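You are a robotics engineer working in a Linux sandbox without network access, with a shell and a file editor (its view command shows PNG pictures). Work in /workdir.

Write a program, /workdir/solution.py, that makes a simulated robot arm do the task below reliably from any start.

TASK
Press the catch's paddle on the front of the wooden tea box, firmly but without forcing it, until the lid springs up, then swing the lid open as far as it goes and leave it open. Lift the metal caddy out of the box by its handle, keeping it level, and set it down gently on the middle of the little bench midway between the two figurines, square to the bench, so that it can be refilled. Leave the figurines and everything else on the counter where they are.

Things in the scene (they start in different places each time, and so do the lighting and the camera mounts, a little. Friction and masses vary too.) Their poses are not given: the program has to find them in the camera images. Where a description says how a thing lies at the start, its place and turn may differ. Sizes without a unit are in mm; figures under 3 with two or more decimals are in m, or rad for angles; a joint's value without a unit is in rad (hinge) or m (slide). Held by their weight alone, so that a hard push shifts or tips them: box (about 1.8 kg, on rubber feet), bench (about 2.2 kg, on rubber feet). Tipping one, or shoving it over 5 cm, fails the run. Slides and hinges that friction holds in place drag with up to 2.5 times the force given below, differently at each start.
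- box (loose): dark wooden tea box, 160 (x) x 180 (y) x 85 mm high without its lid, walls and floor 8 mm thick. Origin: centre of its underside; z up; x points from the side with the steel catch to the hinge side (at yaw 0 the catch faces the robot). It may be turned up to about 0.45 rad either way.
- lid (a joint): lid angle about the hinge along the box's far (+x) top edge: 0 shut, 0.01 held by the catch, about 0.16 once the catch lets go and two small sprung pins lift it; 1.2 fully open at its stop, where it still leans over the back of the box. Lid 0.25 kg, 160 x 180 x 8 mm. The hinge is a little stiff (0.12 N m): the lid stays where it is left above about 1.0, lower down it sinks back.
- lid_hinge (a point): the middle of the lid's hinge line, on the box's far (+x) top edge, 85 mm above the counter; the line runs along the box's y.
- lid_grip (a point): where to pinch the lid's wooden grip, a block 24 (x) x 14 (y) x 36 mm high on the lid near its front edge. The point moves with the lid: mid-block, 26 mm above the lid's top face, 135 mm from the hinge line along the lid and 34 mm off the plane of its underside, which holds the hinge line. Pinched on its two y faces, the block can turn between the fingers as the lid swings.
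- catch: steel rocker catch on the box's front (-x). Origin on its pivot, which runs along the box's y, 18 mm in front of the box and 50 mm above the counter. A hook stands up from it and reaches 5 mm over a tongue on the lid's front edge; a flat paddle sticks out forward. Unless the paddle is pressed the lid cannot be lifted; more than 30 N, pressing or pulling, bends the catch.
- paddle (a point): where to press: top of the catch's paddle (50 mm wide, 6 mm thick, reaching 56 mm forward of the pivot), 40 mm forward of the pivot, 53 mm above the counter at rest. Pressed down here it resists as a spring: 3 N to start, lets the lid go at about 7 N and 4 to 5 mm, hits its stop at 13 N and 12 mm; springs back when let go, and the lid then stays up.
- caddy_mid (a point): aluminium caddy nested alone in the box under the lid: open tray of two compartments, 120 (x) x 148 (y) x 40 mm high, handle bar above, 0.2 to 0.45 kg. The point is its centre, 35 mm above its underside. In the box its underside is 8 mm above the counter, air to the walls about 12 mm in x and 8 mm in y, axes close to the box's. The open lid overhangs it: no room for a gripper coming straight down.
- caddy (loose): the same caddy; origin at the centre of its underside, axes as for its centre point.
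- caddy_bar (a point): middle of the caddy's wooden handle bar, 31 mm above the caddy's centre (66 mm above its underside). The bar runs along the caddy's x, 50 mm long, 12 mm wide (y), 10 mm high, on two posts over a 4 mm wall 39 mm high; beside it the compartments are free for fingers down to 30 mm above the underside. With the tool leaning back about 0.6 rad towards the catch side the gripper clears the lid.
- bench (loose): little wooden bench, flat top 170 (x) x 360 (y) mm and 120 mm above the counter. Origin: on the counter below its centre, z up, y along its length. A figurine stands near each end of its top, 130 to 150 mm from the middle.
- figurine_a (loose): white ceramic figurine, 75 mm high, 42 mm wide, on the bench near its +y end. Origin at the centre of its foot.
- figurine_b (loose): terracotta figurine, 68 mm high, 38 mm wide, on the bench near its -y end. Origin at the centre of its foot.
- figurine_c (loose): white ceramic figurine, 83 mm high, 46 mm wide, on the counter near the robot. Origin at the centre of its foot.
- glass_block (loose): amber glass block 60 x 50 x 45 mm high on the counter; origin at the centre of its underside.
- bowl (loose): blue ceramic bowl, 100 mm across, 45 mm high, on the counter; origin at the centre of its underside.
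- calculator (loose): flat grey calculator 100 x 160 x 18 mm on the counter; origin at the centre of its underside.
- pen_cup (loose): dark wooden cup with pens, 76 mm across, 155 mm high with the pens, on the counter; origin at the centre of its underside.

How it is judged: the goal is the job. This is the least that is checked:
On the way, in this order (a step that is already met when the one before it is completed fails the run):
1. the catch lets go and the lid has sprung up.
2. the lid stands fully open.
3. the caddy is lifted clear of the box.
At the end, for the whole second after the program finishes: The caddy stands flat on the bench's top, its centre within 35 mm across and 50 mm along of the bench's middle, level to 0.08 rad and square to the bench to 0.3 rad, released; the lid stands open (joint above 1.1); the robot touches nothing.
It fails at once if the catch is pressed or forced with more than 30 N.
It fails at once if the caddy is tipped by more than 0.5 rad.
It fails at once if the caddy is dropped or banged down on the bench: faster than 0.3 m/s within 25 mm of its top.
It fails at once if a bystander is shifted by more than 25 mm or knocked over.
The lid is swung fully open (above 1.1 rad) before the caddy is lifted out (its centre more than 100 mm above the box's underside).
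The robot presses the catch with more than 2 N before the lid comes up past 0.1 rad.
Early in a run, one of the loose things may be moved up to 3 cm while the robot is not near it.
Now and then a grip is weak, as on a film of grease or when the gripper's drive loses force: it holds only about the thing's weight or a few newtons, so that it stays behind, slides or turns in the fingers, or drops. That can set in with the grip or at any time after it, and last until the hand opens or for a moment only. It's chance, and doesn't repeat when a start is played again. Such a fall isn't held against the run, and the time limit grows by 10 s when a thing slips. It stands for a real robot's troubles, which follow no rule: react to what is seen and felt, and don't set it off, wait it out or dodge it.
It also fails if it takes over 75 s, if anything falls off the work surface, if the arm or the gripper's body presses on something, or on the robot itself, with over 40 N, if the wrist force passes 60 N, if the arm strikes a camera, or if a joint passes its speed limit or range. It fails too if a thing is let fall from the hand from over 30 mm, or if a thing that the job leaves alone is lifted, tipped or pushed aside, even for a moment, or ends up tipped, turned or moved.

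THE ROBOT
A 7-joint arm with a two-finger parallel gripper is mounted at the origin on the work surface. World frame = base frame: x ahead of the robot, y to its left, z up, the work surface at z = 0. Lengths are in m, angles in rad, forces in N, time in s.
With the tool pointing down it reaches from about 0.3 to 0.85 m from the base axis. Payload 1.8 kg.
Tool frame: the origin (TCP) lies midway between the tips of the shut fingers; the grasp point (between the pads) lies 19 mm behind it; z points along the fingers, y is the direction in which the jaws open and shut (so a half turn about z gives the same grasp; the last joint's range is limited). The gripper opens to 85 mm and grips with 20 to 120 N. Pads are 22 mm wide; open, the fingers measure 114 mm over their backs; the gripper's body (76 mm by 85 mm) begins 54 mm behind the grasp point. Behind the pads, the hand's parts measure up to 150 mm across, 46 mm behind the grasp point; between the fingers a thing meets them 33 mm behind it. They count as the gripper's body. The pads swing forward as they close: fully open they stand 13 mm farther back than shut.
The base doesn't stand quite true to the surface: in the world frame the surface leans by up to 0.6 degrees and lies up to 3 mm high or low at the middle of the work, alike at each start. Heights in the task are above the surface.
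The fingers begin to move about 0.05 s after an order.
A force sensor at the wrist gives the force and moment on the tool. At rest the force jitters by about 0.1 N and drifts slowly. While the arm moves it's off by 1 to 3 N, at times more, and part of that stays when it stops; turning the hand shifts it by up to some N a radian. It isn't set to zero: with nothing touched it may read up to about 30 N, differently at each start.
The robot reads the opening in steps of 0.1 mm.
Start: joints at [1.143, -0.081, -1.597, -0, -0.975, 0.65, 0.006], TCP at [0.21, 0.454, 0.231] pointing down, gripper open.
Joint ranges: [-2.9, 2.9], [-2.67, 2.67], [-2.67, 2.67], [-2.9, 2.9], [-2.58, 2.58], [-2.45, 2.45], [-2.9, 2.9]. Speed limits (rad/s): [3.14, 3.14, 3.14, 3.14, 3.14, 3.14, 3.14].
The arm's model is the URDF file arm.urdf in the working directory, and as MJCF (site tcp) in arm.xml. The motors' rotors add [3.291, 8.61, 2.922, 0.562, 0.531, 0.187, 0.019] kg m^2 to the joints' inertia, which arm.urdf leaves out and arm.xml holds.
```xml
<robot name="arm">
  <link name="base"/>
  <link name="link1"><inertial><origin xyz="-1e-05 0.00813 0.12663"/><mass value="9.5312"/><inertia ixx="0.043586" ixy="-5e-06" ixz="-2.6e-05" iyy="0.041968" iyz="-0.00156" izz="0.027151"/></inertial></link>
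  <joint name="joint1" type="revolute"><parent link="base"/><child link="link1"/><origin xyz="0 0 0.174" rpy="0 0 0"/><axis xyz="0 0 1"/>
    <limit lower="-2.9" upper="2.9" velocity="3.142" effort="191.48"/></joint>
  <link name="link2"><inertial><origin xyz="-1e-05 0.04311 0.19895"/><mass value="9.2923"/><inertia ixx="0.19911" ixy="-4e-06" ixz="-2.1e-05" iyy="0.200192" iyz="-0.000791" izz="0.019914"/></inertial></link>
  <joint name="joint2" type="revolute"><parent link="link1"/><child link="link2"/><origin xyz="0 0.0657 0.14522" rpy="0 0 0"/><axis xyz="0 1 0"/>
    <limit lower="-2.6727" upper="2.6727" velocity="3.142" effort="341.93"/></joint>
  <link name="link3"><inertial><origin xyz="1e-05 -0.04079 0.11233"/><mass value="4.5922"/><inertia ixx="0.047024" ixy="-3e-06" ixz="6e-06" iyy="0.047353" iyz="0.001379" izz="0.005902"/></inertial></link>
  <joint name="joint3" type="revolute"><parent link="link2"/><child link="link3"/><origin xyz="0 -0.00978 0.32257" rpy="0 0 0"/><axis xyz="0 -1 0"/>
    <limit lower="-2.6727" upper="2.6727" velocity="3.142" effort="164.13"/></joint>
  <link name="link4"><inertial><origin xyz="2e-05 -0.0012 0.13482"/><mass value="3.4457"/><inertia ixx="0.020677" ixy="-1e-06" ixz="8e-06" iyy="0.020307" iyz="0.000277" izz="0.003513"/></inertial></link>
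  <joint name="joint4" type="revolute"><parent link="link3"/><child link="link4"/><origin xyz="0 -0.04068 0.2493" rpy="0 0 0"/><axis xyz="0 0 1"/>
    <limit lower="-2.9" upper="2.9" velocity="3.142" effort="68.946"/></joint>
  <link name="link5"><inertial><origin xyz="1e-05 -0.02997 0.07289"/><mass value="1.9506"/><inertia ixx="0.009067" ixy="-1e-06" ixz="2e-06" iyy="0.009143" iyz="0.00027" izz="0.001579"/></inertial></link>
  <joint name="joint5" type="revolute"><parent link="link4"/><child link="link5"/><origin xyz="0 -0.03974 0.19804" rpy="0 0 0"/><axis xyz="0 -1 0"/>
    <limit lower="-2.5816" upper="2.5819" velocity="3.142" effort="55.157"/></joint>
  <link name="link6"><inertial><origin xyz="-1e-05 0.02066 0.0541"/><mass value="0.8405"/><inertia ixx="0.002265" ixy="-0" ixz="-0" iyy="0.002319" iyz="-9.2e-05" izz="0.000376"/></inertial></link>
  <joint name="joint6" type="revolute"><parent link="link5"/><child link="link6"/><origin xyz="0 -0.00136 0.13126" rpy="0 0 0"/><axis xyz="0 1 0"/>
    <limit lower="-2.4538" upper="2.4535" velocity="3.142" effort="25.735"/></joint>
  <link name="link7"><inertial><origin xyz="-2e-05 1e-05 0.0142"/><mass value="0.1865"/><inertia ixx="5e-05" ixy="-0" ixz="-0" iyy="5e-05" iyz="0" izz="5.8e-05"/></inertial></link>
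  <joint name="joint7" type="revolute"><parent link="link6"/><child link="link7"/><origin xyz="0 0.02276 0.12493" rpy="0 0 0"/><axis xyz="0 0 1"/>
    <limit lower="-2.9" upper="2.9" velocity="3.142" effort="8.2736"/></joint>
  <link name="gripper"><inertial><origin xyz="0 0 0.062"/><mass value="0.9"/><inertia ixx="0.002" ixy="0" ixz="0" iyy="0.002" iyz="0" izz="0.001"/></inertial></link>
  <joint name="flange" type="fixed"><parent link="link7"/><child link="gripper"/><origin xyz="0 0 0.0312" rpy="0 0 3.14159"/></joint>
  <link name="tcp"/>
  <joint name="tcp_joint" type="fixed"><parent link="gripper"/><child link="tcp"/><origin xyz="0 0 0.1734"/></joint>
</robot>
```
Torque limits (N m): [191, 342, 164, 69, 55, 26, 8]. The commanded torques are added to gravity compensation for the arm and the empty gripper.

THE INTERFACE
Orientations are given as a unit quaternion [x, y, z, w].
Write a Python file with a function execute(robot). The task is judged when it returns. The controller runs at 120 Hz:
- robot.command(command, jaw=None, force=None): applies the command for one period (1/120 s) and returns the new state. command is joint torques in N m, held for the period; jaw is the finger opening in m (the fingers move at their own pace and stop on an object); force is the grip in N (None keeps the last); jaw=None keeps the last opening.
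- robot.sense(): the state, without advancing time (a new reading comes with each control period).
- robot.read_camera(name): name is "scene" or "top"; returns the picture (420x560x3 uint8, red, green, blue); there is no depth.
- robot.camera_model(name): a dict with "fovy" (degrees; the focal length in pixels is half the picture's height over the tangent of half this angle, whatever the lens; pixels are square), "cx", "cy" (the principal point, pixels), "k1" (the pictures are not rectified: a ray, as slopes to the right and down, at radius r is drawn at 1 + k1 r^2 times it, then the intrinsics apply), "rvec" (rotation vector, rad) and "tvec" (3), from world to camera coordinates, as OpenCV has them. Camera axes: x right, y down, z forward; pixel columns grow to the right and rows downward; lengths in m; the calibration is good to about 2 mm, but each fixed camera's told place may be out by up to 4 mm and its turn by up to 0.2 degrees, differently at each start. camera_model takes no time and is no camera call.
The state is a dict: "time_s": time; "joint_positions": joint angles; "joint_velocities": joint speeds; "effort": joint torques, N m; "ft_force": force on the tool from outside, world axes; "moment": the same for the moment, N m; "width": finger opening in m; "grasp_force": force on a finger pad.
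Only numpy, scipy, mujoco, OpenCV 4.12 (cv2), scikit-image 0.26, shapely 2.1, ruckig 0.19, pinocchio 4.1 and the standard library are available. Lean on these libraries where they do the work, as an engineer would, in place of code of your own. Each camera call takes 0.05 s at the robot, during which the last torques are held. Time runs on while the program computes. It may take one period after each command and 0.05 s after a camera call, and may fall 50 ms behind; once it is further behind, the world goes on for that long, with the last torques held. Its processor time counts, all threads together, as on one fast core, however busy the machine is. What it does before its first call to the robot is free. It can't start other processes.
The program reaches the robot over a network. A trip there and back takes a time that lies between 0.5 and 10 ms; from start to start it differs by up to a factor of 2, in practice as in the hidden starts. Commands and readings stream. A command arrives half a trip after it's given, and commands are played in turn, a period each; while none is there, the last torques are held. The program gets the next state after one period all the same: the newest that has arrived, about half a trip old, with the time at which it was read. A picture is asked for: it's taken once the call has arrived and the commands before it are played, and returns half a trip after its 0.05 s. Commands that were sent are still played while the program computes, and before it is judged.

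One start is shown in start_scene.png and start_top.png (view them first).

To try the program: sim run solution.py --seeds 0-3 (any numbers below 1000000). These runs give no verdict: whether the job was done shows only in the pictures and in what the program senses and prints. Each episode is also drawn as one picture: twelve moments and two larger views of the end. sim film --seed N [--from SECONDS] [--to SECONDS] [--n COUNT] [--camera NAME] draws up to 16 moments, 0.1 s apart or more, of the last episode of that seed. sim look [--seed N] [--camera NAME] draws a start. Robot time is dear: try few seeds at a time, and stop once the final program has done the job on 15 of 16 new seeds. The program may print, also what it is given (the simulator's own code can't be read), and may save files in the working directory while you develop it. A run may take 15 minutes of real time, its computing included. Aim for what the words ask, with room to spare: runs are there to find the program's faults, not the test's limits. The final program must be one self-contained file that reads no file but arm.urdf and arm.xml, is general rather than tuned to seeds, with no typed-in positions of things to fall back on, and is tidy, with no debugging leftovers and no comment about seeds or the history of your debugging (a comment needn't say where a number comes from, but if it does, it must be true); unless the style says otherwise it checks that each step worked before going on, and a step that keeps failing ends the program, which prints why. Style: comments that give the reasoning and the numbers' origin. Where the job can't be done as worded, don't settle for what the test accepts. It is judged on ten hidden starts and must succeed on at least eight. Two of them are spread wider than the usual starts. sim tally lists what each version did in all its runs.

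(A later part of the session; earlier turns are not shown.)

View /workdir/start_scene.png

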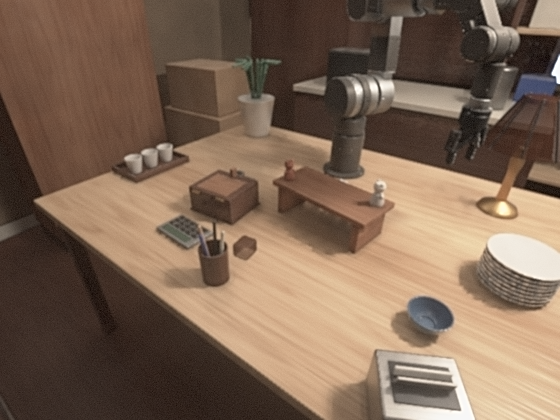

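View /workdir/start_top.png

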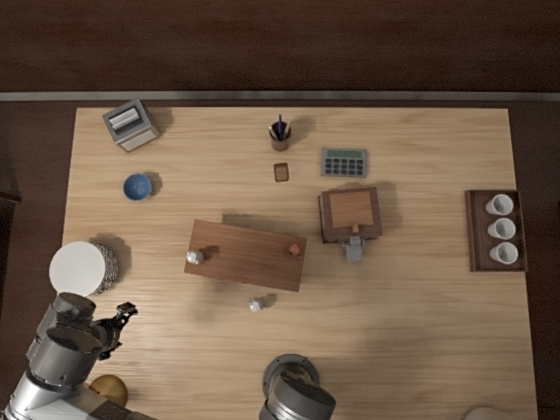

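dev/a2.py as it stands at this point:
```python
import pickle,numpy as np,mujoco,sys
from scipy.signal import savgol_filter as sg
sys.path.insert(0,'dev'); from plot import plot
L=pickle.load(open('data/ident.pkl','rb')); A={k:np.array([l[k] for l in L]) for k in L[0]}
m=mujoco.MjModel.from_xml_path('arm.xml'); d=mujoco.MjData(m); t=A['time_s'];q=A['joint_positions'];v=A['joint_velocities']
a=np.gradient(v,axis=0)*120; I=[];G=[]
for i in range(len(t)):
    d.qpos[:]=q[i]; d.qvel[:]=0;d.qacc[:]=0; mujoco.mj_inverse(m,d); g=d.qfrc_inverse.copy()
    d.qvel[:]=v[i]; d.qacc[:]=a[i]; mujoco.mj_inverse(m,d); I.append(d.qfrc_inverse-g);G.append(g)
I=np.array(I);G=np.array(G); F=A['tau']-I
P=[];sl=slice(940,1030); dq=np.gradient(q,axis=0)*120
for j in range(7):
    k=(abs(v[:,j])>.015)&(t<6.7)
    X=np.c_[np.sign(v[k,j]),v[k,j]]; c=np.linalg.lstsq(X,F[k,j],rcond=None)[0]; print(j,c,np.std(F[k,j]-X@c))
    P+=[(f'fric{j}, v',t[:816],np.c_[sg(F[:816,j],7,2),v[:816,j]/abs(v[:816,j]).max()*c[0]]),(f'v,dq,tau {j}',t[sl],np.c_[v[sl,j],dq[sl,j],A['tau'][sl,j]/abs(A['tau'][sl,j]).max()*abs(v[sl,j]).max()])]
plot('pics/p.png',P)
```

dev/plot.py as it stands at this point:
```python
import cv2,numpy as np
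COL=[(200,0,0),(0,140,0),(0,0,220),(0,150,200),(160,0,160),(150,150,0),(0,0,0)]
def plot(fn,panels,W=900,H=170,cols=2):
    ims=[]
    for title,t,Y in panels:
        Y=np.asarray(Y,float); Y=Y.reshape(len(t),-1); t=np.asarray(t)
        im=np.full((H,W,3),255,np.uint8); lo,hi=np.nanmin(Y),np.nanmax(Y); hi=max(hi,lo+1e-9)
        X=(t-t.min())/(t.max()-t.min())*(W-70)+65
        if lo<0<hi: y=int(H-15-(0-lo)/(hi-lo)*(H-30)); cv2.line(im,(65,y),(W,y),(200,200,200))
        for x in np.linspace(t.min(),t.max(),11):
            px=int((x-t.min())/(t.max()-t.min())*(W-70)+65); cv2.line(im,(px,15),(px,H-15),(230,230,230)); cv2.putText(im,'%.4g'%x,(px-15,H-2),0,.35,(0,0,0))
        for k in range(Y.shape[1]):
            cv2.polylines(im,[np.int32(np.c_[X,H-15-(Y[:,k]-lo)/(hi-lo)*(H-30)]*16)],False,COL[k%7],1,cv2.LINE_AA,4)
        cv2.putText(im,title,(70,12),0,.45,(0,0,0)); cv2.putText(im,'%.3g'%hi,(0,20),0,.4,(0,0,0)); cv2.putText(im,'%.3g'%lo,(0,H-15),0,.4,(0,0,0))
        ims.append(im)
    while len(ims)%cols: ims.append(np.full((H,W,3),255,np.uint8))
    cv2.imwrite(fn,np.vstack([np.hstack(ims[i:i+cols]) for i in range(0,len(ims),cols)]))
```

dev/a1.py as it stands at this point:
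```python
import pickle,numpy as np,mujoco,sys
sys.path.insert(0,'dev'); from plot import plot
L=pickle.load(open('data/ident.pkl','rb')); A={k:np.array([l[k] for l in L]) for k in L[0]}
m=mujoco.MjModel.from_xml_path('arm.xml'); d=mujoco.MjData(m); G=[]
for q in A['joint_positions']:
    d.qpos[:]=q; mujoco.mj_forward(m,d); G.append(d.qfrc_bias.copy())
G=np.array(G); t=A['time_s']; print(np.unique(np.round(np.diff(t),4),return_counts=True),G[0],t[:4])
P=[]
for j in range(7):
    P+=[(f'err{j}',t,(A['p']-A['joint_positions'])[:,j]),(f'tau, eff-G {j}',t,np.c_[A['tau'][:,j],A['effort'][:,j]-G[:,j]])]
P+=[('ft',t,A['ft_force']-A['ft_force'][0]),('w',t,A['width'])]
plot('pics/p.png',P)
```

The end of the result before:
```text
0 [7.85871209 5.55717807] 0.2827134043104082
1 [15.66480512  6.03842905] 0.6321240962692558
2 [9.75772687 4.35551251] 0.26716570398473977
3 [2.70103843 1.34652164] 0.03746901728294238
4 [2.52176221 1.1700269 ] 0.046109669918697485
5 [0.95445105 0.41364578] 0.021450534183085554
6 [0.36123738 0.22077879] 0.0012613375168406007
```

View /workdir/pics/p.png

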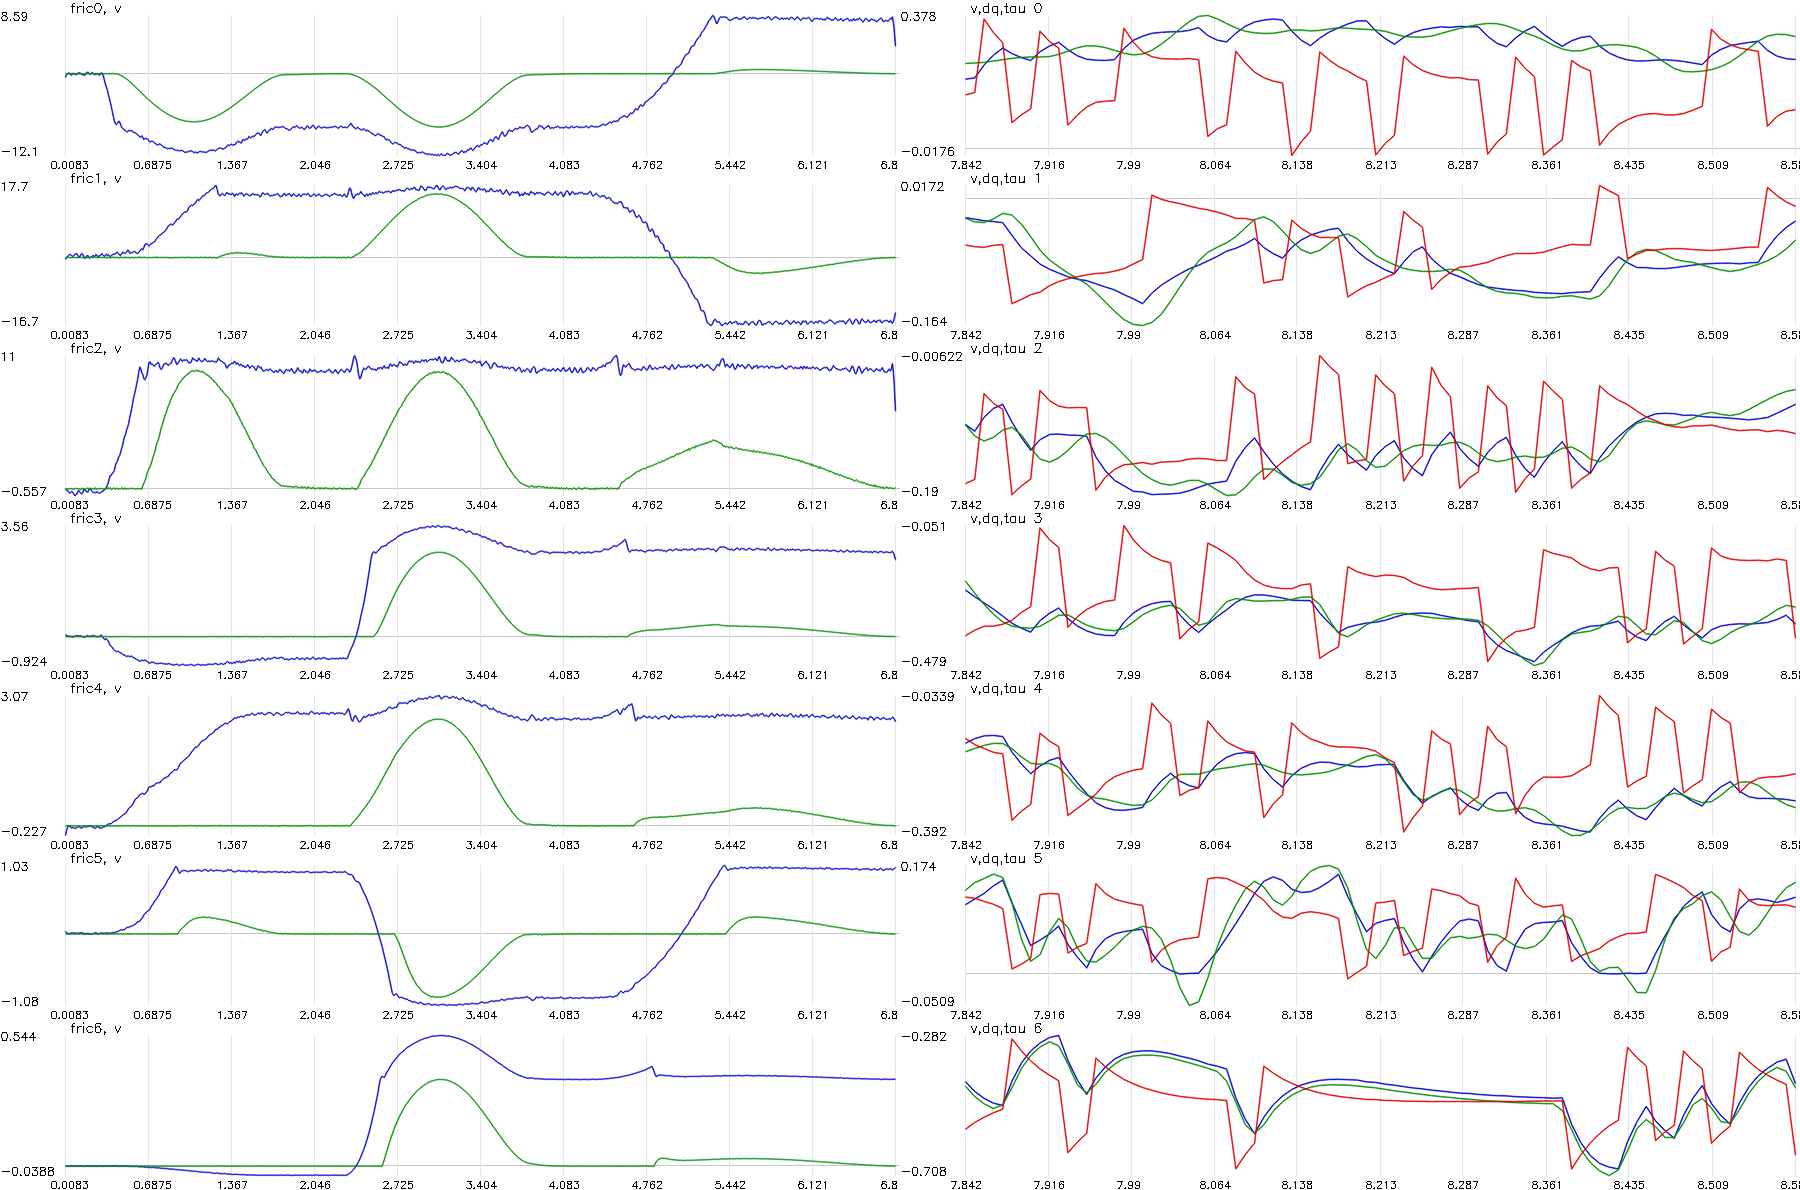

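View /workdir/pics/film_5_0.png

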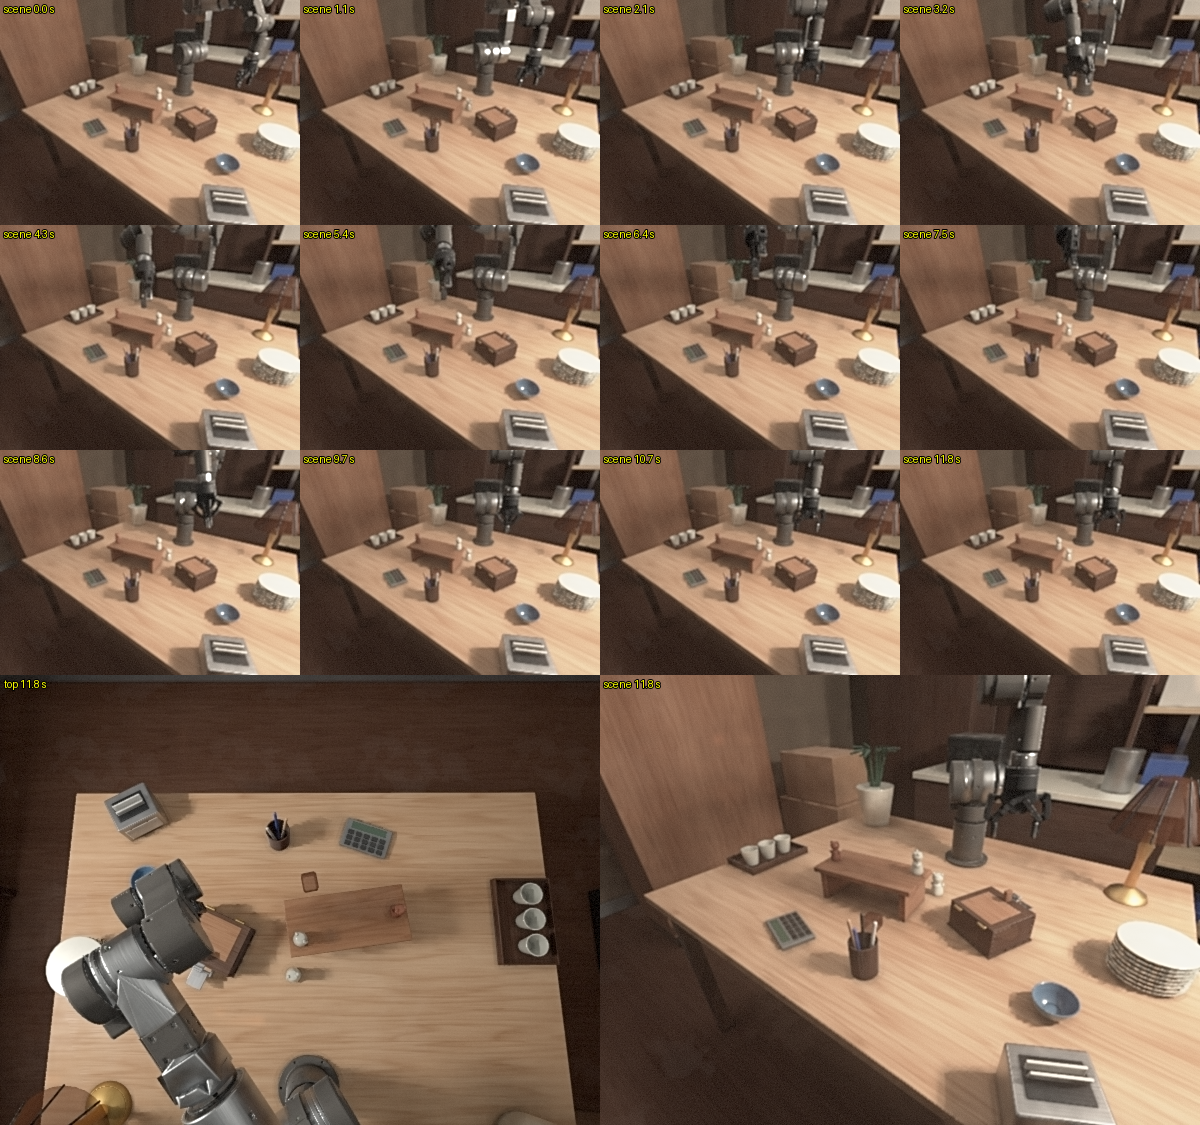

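```bash
cd /workdir; cat >> dev/a2.py <<'E'
from scipy.signal import butter,filtfilt
b,aa=butter(2,[2/60,16/60],'band')
th=np.cumsum(np.r_[np.zeros((1,7)),(v[1:]+v[:-1])/2],0)/120
al=np.r_[np.zeros((1,7)),np.diff(q,2,axis=0),np.zeros((1,7))]*120**2
arm=m.dof_armature.copy(); m.dof_armature[:]=0; TL=[]
for i in range(len(t)):
    d.qpos[:]=q[i]; d.qvel[:]=dq[i]; d.qacc[:]=al[i]; mujoco.mj_inverse(m,d); TL.append(d.qfrc_inverse.copy())
TL=np.array(TL)
for j in range(7):
    x=filtfilt(b,aa,th[:,j]-q[:,j])[830:1170]; y=filtfilt(b,aa,TL[:,j])[830:1170]
    X=np.c_[x,np.gradient(x)*120]; c=np.linalg.lstsq(X,y,rcond=None)[0]; print(j,c,np.std(y-X@c)/np.std(y))
    # delay
    dv=np.diff(v[:,j])*120; k=slice(900,1150); 
    X=np.c_[[filtfilt(*butter(2,20/60,'high'),A['tau'][:,j])[901-s:1151-s] for s in range(3)]].T
    print('   ',np.linalg.lstsq(X,filtfilt(*butter(2,20/60,'high'),dv)[k],rcond=None)[0]*arm[j])
print(np.std(np.diff(q[:30],axis=0),0))
E
python dev/a2.py
```

```text
0 [7.85871209 5.55717807] 0.2827134043104082
1 [15.66480512  6.03842905] 0.6321240962692558
2 [9.75772687 4.35551251] 0.26716570398473977
3 [2.70103843 1.34652164] 0.03746901728294238
4 [2.52176221 1.1700269 ] 0.046109669918697485
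5 [0.95445105 0.41364578] 0.021450534183085554
6 [0.36123738 0.22077879] 0.0012613375168406007
0 [3483.21316065   29.79656647] 0.03249696464396803
    [ 1.01117472 -0.0523473  -0.0574128 ]
1 [5981.55525909   65.12041784] 0.036470022433551595
    [ 0.98926939 -0.02761684 -0.05335944]
2 [2996.98220344   26.98547547] 0.03383805482404309
    [ 0.97265256 -0.05282015 -0.04800075]
3 [1263.83881784    8.00499533] 0.03980209872082847
    [ 0.94212044 -0.10432347 -0.05224542]
4 [1100.72069821    7.15821207] 0.04819157982290503
    [ 0.99327052 -0.07219778 -0.06095121]
5 [468.34273458   2.82608513] 0.05164587775286972
    [ 0.89659041 -0.04956724 -0.0239169 ]
6 [14.42294246 -0.19741074] 0.8154118786353259
    [ 0.90769555 -0.04545293 -0.02921332]
[9.08418083e-06 4.39944531e-05 7.05719679e-05 1.12886055e-05
 2.53506962e-05 1.75320141e-05 7.13726501e-06]
```

```bash
cd /workdir; cat > dev/rect.py <<'E'
import cv2,numpy as np,pickle
def proj(m,P):
    R=cv2.Rodrigues(m['rvec'])[0]; c=P@R.T+m['tvec']; s=c[...,:2]/c[...,2:]; s=s*(1+m['k1']*(s*s).sum(-1,keepdims=True))
    return s*210/np.tan(np.radians(m['fovy'])/2)+[m['cx'],m['cy']]
def rect(im,m,x,y,yaw,z,half,res):
    g=np.arange(half,-half-1e-9,-res); X,Y=np.meshgrid(g,g,indexing='ij')
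    P=np.stack([x+np.cos(yaw)*X-np.sin(yaw)*Y,y+np.sin(yaw)*X+np.cos(yaw)*Y,0*X+z],-1)
    return cv2.remap(im.astype(np.float32),proj(m,P).astype(np.float32),None,cv2.INTER_CUBIC)
if __name__=='__main__':
    out=[];o2=[];o3=[]
    for s in range(4):
        d=pickle.load(open(f'data/s{s}.pkl','rb')); im=np.mean(d['top'],0)
        r=rect(im,d['top_model'],.55,0,0,.094,.48,.002); out.append(r[120:360,:,::-1])
        l=np.log(r[120:360]+5); o2.append(np.repeat(((l[...,0]-l[...,1])*500)[...,None],3,2)); o3.append(np.repeat(((l[...,0]-l[...,2])*250)[...,None],3,2))
    cv2.imwrite('pics/z.png',np.clip(np.vstack([np.hstack(o) for o in (out,o2,o3)]),0,255).astype(np.uint8))
E
python dev/rect.py
```

View /workdir/pics/z.png

```text
/workdir/dev/rect.py:14: RuntimeWarning: invalid value encountered in log
  l=np.log(r[120:360]+5); o2.append(np.repeat(((l[...,0]-l[...,1])*500)[...,None],3,2)); o3.append(np.repeat(((l[...,0]-l[...,2])*250)[...,None],3,2))
/workdir/dev/rect.py:15: RuntimeWarning: invalid value encountered in cast
  cv2.imwrite('pics/z.png',np.clip(np.vstack([np.hstack(o) for o in (out,o2,o3)]),0,255).astype(np.uint8))
```

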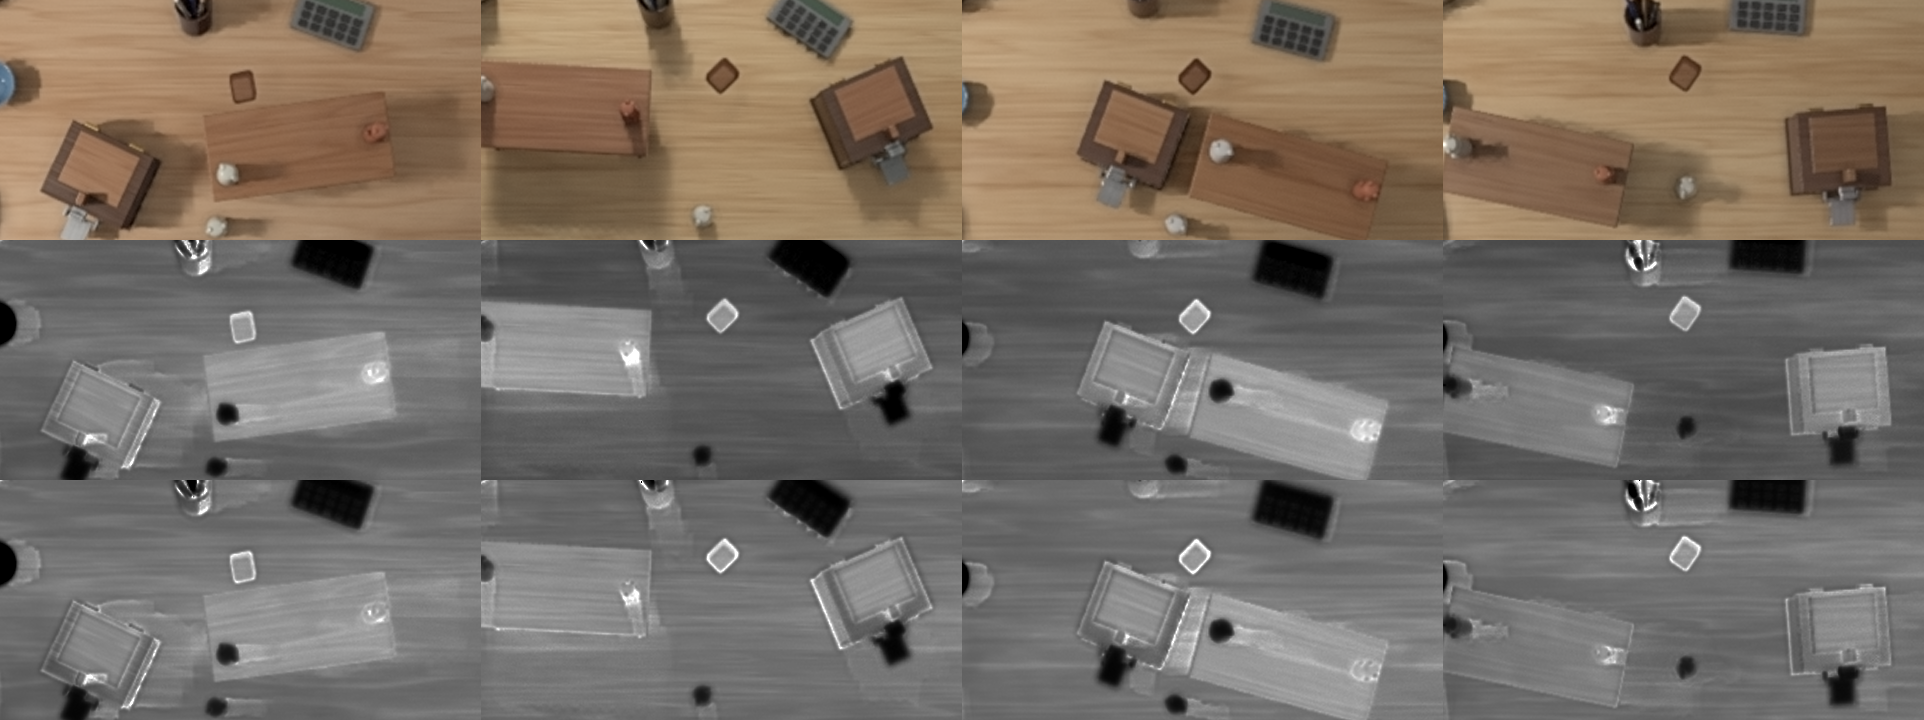

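```bash
cd /workdir; cat > dev/vis.py <<'E'
import cv2
import numpy as np
from scipy.ndimage import map_coordinates
from scipy.optimize import least_squares

BRIGHT, RED = 0, 1
FULL_STEP = {BRIGHT: 0.25, RED: 0.08}

def rot_z(a):
    c, s = np.cos(a), np.sin(a)
    return np.array([[c, -s, 0], [s, c, 0], [0, 0, 1]])

def rot_y(a):
    c, s = np.cos(a), np.sin(a)
    return np.array([[c, 0, s], [0, 1, 0], [-s, 0, c]])

class View:
    def __init__(self, model, frames):
        rgb = np.mean(frames, axis=0, dtype=np.float32)
        self.rgb = rgb
        self.R = cv2.Rodrigues(np.asarray(model["rvec"], float))[0]
        self.centre = -self.R.T @ np.asarray(model["tvec"], float)
        self.focal = rgb.shape[0] / 2 / np.tan(np.radians(model["fovy"]) / 2)
        self.k1, self.principal = model["k1"], np.array([model["cx"], model["cy"]])
        soft = cv2.GaussianBlur(rgb, (0, 0), 0.7) + 8
        self.maps = {BRIGHT: soft.mean(axis=2), RED: np.log(soft[..., 0] / soft[..., 1])}

    def project(self, points):
        c = (points - self.centre) @ self.R.T
        s = c[..., :2] / c[..., 2:]
        return s * (1 + self.k1 * (s * s).sum(-1, keepdims=True)) * self.focal + self.principal
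E
cat > dev/m1.py <<'E'
import sys; sys.path.insert(0,'dev')
from rect import *
# hand-started rectification about the box to read its dimensions
init=[(.46,.307,-.48),(.57,-.30,.44),(.537,.14,-.39),(.49,-.33,.04)]
from scipy.optimize import minimize
out=[]
for s in range(4):
    d=pickle.load(open(f'data/s{s}.pkl','rb')); im=np.mean(d['top'],0); m=d['top_model']
    def cost(p):
        r=rect(im,m,*p[:2],p[2]*10,.094,.12,.001).mean(2); r=cv2.GaussianBlur(r,(0,0),sig)
        f=lambda a,b,c,e: r[120-b:120-a,120-e:120-c].mean()
        return -(f(82,86,-80,80)-f(74,78,-80,80)+f(-86,-82,45,80)-f(-78,-74,45,80)+f(-86,-82,-80,-45)-f(-78,-74,-80,-45))-(f(-40,60,62,66)-f(-40,60,72,76)+f(-40,60,-66,-62)-f(-40,60,-76,-72))
    p=np.array(init[s])/[1,1,10]
    for sig in (5,1):
        p=minimize(cost,p,method='Nelder-Mead',options=dict(initial_simplex=p+np.r_[np.zeros((1,3)),np.eye(3)*.004],xatol=1e-5)).x
    r=rect(im,m,*p[:2],p[2]*10,.094,.17,.001); g=r.mean(2)
    px=np.abs(np.gradient(np.r_[g[:,115:145].T,g[:,195:225].T].mean(0))); py=np.abs(np.gradient(g[110:200].mean(0)))
    from scipy.signal import find_peaks
    print(p*[1,1,10],170-find_peaks(px,1.5)[0],170-find_peaks(py,1.5)[0]); out.append(cv2.resize(r[...,::-1],None,fx=1.4,fy=1.4))
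cv2.imwrite('pics/z.png',np.hstack(out).clip(0,255).astype(np.uint8))
E
python dev/m1.py
```

View /workdir/pics/z.png

```text
[ 0.4542148   0.31388742 -0.43723479] [ 130   79   66   44   38  -13  -30  -37  -43  -48  -60  -71  -78  -85
  -98 -146] [  60   37  -93  -99 -118 -130 -136]
[ 0.57091029 -0.31402172  0.42842094] [153 134  83  70 -40 -76 -83 -88 -94] [118 112  90  66 -64 -86]
[ 0.52822552  0.14031826 -0.20217187] [  85   73   59  -40  -53  -82  -85  -94 -105 -152 -157] [  91   86   83   68   60  -66  -70  -92 -108 -142 -149 -161]
[ 0.49019714 -0.322246    0.10806356] [  89   82   70  -39  -86  -90 -100 -149 -168] [114 108  87  67  60 -64 -90]
```

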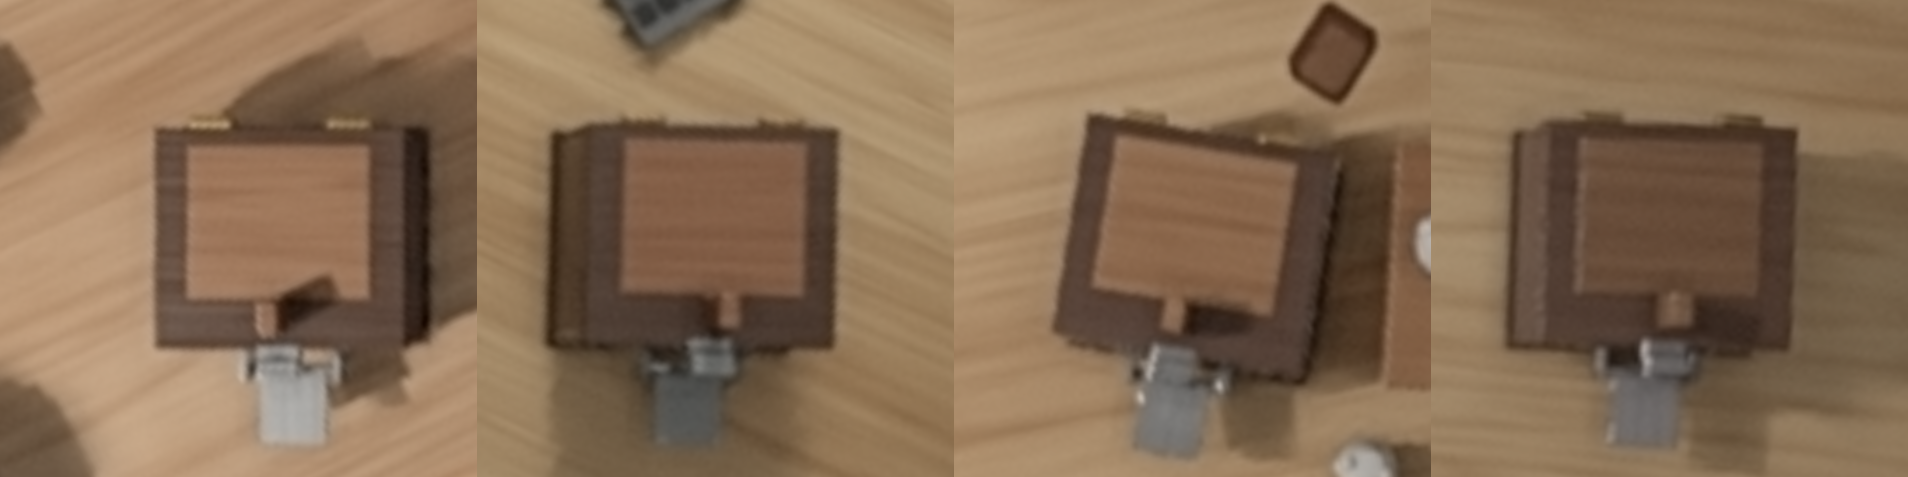

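```bash
cd /workdir; cat > dev/p_head.py <<'E'
"""Open the tea box and move its caddy to the bench."""
from collections import namedtuple

import cv2
import mujoco
import numpy as np
from scipy.ndimage import map_coordinates
from scipy.optimize import least_squares

DT = 1 / 120
X, Y, Z = np.eye(3)


class Failure(Exception):
    """The job cannot be carried on; the message says why."""


def rot_z(a):
    c, s = np.cos(a), np.sin(a)
    return np.array([[c, -s, 0], [s, c, 0], [0, 0, 1]])


def rot_y(a):
    c, s = np.cos(a), np.sin(a)
    return np.array([[c, 0, s], [0, 1, 0], [-s, 0, c]])


def to_world(place, local):
    """Points of an upright thing whose place is (x, y, z, yaw)."""
    return place[:3] + np.asarray(local) @ rot_z(place[3]).T


def to_local(place, world):
    return (np.asarray(world) - place[:3]) @ rot_z(place[3])

E
cat > dev/p_arm.py <<'E'

# ----------------------------------------------------------------------------
# The arm
# ----------------------------------------------------------------------------
# A hand pose is (x, y, z, yaw, lean): the grasp point, the heading of the plane
# between the jaws, and how far the tool leans back from pointing straight down.

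GRASP_BEHIND_TCP = 0.019
# Coulomb and viscous friction of the joints, fitted to free movements of this arm.
COULOMB = np.array([7.9, 15.7, 9.8, 2.7, 2.5, 0.95, 0.36])
VISCOUS = np.array([5.6, 6.0, 4.4, 1.3, 1.2, 0.41, 0.22])
# The joints are elastic: speeds are read at the motor, angles at the link. So the
# speed loop is scaled to the rotors' inertia, and the position loop around it is
# kept well below the links' resonance (about 40 rad/s).
SPEED_LOOP, POSITION_LOOP, INTEGRAL_LOOP = 60.0, 15.0, 4.0  # 1/s
# Elbow up, forearm unrolled, the bend shared by the two wrist pitch joints.
POSTURE = np.array([0.0, 0.0, -1.6, 0.0, -0.9, 0.6, 0.0])
POSTURE_WEIGHT = np.array([0.05, 1.0, 0.3, 0.3, 1.0, 1.0, 0.05])


def ease(u):
    """Minimum-jerk progress; its peak speed is 1.875 times the mean."""
    u = np.clip(u, 0, 1)
    return u ** 3 * (10 - 15 * u + 6 * u * u)


def tool_axis(pose):
    return rot_z(pose[3]) @ rot_y(-pose[4]) @ -Z


def shifted(pose, offset):
    return np.r_[pose[:3] + offset, pose[3:]]


def to_polar(pose):
    return np.r_[np.hypot(pose[0], pose[1]), np.arctan2(pose[1], pose[0]), pose[2:]]


def from_polar(polar):
    return np.r_[polar[0] * np.cos(polar[1]), polar[0] * np.sin(polar[1]), polar[2:]]


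class Arm:
    """Position servo on the torque interface, with force-guided moves."""

    def __init__(self, robot):
        self.model = mujoco.MjModel.from_xml_path("arm.xml")
        self.model.opt.gravity[:] = 0  # the robot compensates gravity itself
        self.data = mujoco.MjData(self.model)
        self.damping = SPEED_LOOP * self.model.dof_armature
        self.robot = robot
        self.state = robot.sense()
        self.q = np.array(self.state["joint_positions"])
        self.dq, self.ddq, self.integral = np.zeros((3, 7))
        point, frame, _ = self.kinematics(self.q)
        self.pose = np.r_[point, np.arctan2(frame[0, 1], -frame[1, 1]), 0.0]
        self.jaw, self.grip = self.state["width"], 20.0
        self.smooth_force = np.array(self.state["ft_force"])
        self.zero_force = self.smooth_force.copy()

    @property
    def force(self):
        """Outside force on the tool since the last tare."""
        return self.smooth_force - self.zero_force

    @property
    def width(self):
        return self.state["width"]

    @property
    def point(self):
        """Measured grasp point."""
        return self.kinematics(self.state["joint_positions"])[0]

    def kinematics(self, q):
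        m, d = self.model, self.data
        d.qpos[:] = q
        mujoco.mj_kinematics(m, d)
        mujoco.mj_comPos(m, d)
        frame = d.site_xmat[0].reshape(3, 3).copy()
        point = d.site_xpos[0] - GRASP_BEHIND_TCP * frame[:, 2]
        jac = np.zeros((6, 7))
        mujoco.mj_jac(m, d, jac[:3], jac[3:], point, m.site_bodyid[0])
        return point, frame, jac

    def solve(self, pose, drift):
        """Joint angles for a pose near the present one. The spare degree of
        freedom moves the share `drift` of the way to the preferred posture."""
        goal = rot_z(pose[3]) @ rot_y(-pose[4]) @ np.diag([1.0, -1.0, -1.0])
        q = self.q.copy()
        for pull in (drift, 0.0):
            point, frame, jac = self.kinematics(q)
            error = np.r_[pose[:3] - point, 0.5 * np.cross(frame.T, goal.T).sum(axis=0)]
            spare = pull * (POSTURE - q)
            weighted = jac.T / POSTURE_WEIGHT[:, None]
            q += spare + weighted @ np.linalg.solve(jac @ weighted + 1e-4 * np.eye(6),
                                                    error - jac @ spare)
        return q

    def step(self, pose):
        """Servo towards `pose` for one period."""
        # The posture drifts only while the hand travels, so a still hand is a still arm.
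        q = self.solve(pose, min(0.03, 5 * np.linalg.norm(pose - self.pose)))
        dq = (q - self.q) / DT
        if np.abs(dq).max() > 2.8 or (np.abs(q) > self.model.jnt_range[:, 1] - 0.03).any():
            raise Failure("the next pose is beyond the joints' speed or range")
        self.ddq += 0.5 * ((dq - self.dq) / DT - self.ddq)
        error = self.q - self.state["joint_positions"]
        self.q, self.dq, self.pose = q, dq, pose

        d = self.data
        d.qpos[:], d.qvel[:], d.qacc[:] = q, dq, self.ddq
        mujoco.mj_inverse(self.model, d)
        wanted = dq + POSITION_LOOP * error
        self.integral += INTEGRAL_LOOP * DT * self.damping * POSITION_LOOP * error
        self.integral = np.clip(self.integral, -1.5 * COULOMB, 1.5 * COULOMB)
        # Cancelling only part of the friction keeps the joints from hunting.
        friction = 0.8 * COULOMB * np.tanh(wanted / 0.015) + VISCOUS * dq
        self.send(d.qfrc_inverse + friction + self.integral
                  + self.damping * (wanted - self.state["joint_velocities"]))

    def send(self, torque):
        self.state = self.robot.command(torque, jaw=self.jaw, force=self.grip)
        self.smooth_force += 0.25 * (self.state["ft_force"] - self.smooth_force)

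    def hold(self, seconds):
        for _ in range(round(seconds / DT)):
            self.step(self.pose)

    def rest(self):
        """Stop driving, so that no torque is held while a picture is taken and
        worked on: the joints' own friction keeps the empty arm in place."""
        self.hold(0.1)
        self.integral[:] = 0
        self.send(np.zeros(7))

    def tare(self):
        self.hold(0.15)
        readings = []
        for _ in range(12):
            self.step(self.pose)
            readings.append(self.state["ft_force"])
        self.zero_force = np.mean(readings, axis=0)

    def follow(self, path, seconds, stop=None, give=None):
        """Follow path(t). Returns True, halted, as soon as stop(t) holds.

        give(t) lists unit directions in which the hand gives way to outside
        force: 1.5 mm/s per N, beyond 1.5 N, the sensor's error in slow moves.
        """
        offset = np.zeros(3)
        for t in DT * np.arange(1, np.ceil(seconds / DT) + 1):
            for axis in give(t) if give else ():
                push = self.force @ axis
                offset += axis * DT * 0.0015 * (push - np.clip(push, -1.5, 1.5))
            self.step(shifted(path(t), offset))
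            if stop and stop(t):
                self.brake()
                return True
        return False

    def brake(self):
        """Run out at about 3 m/s^2, which is at once from a feeling pace."""
        rate = (self.kinematics(self.q)[2] @ self.dq)[:3] * DT
        steps = int(np.linalg.norm(rate) / (3.0 * DT * DT))
        for share in np.linspace(1, 0, steps + 1)[1:]:
            self.step(shifted(self.pose, share * rate))

    def move(self, *poses, speed=0.45, overlap=0.35, stop=None, give=None):
        """Go through the poses at the given peak speed, rounding the corners.

        The legs are eased one by one and overlap in time. They run in polar
        coordinates, so that long ones go round the base instead of past it.
        """
        cartesian = np.diff([self.pose, *poses], axis=0)
        polar = np.array([to_polar(p) for p in (self.pose, *poses)])
        legs = np.diff(polar, axis=0)
        length = np.linalg.norm(cartesian[:, :3], axis=1)
        # Peak turning rate 1.3 rad/s; peak acceleration 1.5 m/s^2 (5.77 L / T^2).
        spans = np.max([1.875 * length / speed, 1.875 * np.abs(legs[:, 3:]).max(axis=1) / 1.3,
                        np.sqrt(5.77 * length / 1.5), np.full(len(legs), 0.25)], axis=0)
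        starts = np.r_[0, np.cumsum(spans[:-1] - overlap * np.minimum(spans[:-1], spans[1:]))]
        return self.follow(lambda t: from_polar(polar[0] + ease((t - starts) / spans) @ legs),
                           starts[-1] + spans[-1], stop, give)

    def feel(self, direction, distance, speed, stop, give=None):
        """Creep along a straight line until stop(t) holds."""
        start = self.pose
        return self.follow(lambda t: shifted(start, direction * speed * t),
                           distance / speed, stop, give)
E
cat > dev/localsim.py <<'E'
"""Flexible-joint stand-in for the arm (no contacts) for servo tuning."""
import numpy as np, mujoco
K=np.array([3500,6000,3000,1260,1100,470,150.]); D=np.array([30,65,27,8,7,2.8,.1])
FC=np.array([7.9,15.7,9.8,2.7,2.5,.95,.36]); FV=np.array([5.6,6,4.4,1.3,1.2,.41,.22])
class Fake:
    def __init__(s,delay=0,fs=1.):
        s.m=mujoco.MjModel.from_xml_path('arm.xml'); s.J=s.m.dof_armature.copy(); s.m.dof_armature[:]=[0,0,0,0,0,0,.001]; s.m.opt.gravity[:]=0
        s.h=1/120/16; s.m.opt.timestep=s.h; s.d=mujoco.MjData(s.m); s.d.qpos[:]=[1.143,-.0755,-1.61,0,-.977,.65,.006]
        s.th=s.d.qpos.copy(); s.w=np.zeros(7); s.t=0; s.delay=delay; s.last=np.zeros(7); s.fs=fs; s.rng=np.random.default_rng(0); s.log=[]
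    def sense(s): return dict(time_s=s.t,joint_positions=s.d.qpos+s.rng.normal(0,6e-6,7),joint_velocities=s.w+s.rng.normal(0,7e-4,7),ft_force=np.zeros(3),moment=np.zeros(3),width=.085,grasp_force=0)
    def command(s,tau,jaw=None,force=None):
        for i in range(16):
            u=s.last if i<s.delay else tau
            sp=K*(s.th-s.d.qpos)+D*(s.w-s.d.qvel)
            w=s.w+s.h*(u-sp-FV*s.w)/s.J; s.w=np.sign(w)*np.maximum(abs(w)-s.h*FC*s.fs/s.J,0); s.th+=s.h*s.w
            s.d.qfrc_applied[:]=sp; mujoco.mj_step(s.m,s.d)
        s.last=np.array(tau); s.t+=1/120; return s.sense()
E
cat > dev/t_servo.py <<'E'
import sys; sys.path.insert(0,'dev')
exec(open('dev/p_head.py').read()+open('dev/p_arm.py').read())
from localsim import Fake; from plot import plot
P=[]
for delay,fs in ((0,1),(4,1),(16,1),(2,.7),(2,1.4)):
    r=Fake(delay,fs); a=Arm(r); L=[]
    if not P: print(a.pose,a.kinematics(a.q)[1])
    o=a.step
    def st(p): o(p); L.append(np.r_[r.t,(a.point-p[:3])*1000,a.dq])
    a.step=st
    a.move(shifted(a.pose,.08*Z),np.array([.4,-.3,.3,.4,.3]),np.array([.4,-.3,.08,.4,.3])); a.tare(); a.feel(-Z,.02,.015,None); a.hold(.5)
    a.move(np.array([.4,-.3,.2,.4,.3]),np.array([.5,-.3,.2,.4,.6])); a.feel(X,.01,.008,None); a.hold(1)
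    L=np.array(L); P+=[(f'err mm {delay} {fs}',L[:,0],L[:,1:4]),('dq',L[:,0],L[:,4:])]
plot('pics/p.png',P)
E
python dev/t_servo.py
```

View /workdir/pics/p.png

```text
[0.20771178 0.44808097 0.24058347 1.1369968  0.        ] [[ 4.20240288e-01  9.07375273e-01 -8.25921873e-03]
 [ 9.07194486e-01 -4.20321425e-01 -1.81125699e-02]
 [-1.99064247e-02  1.18913912e-04 -9.99801840e-01]]
```

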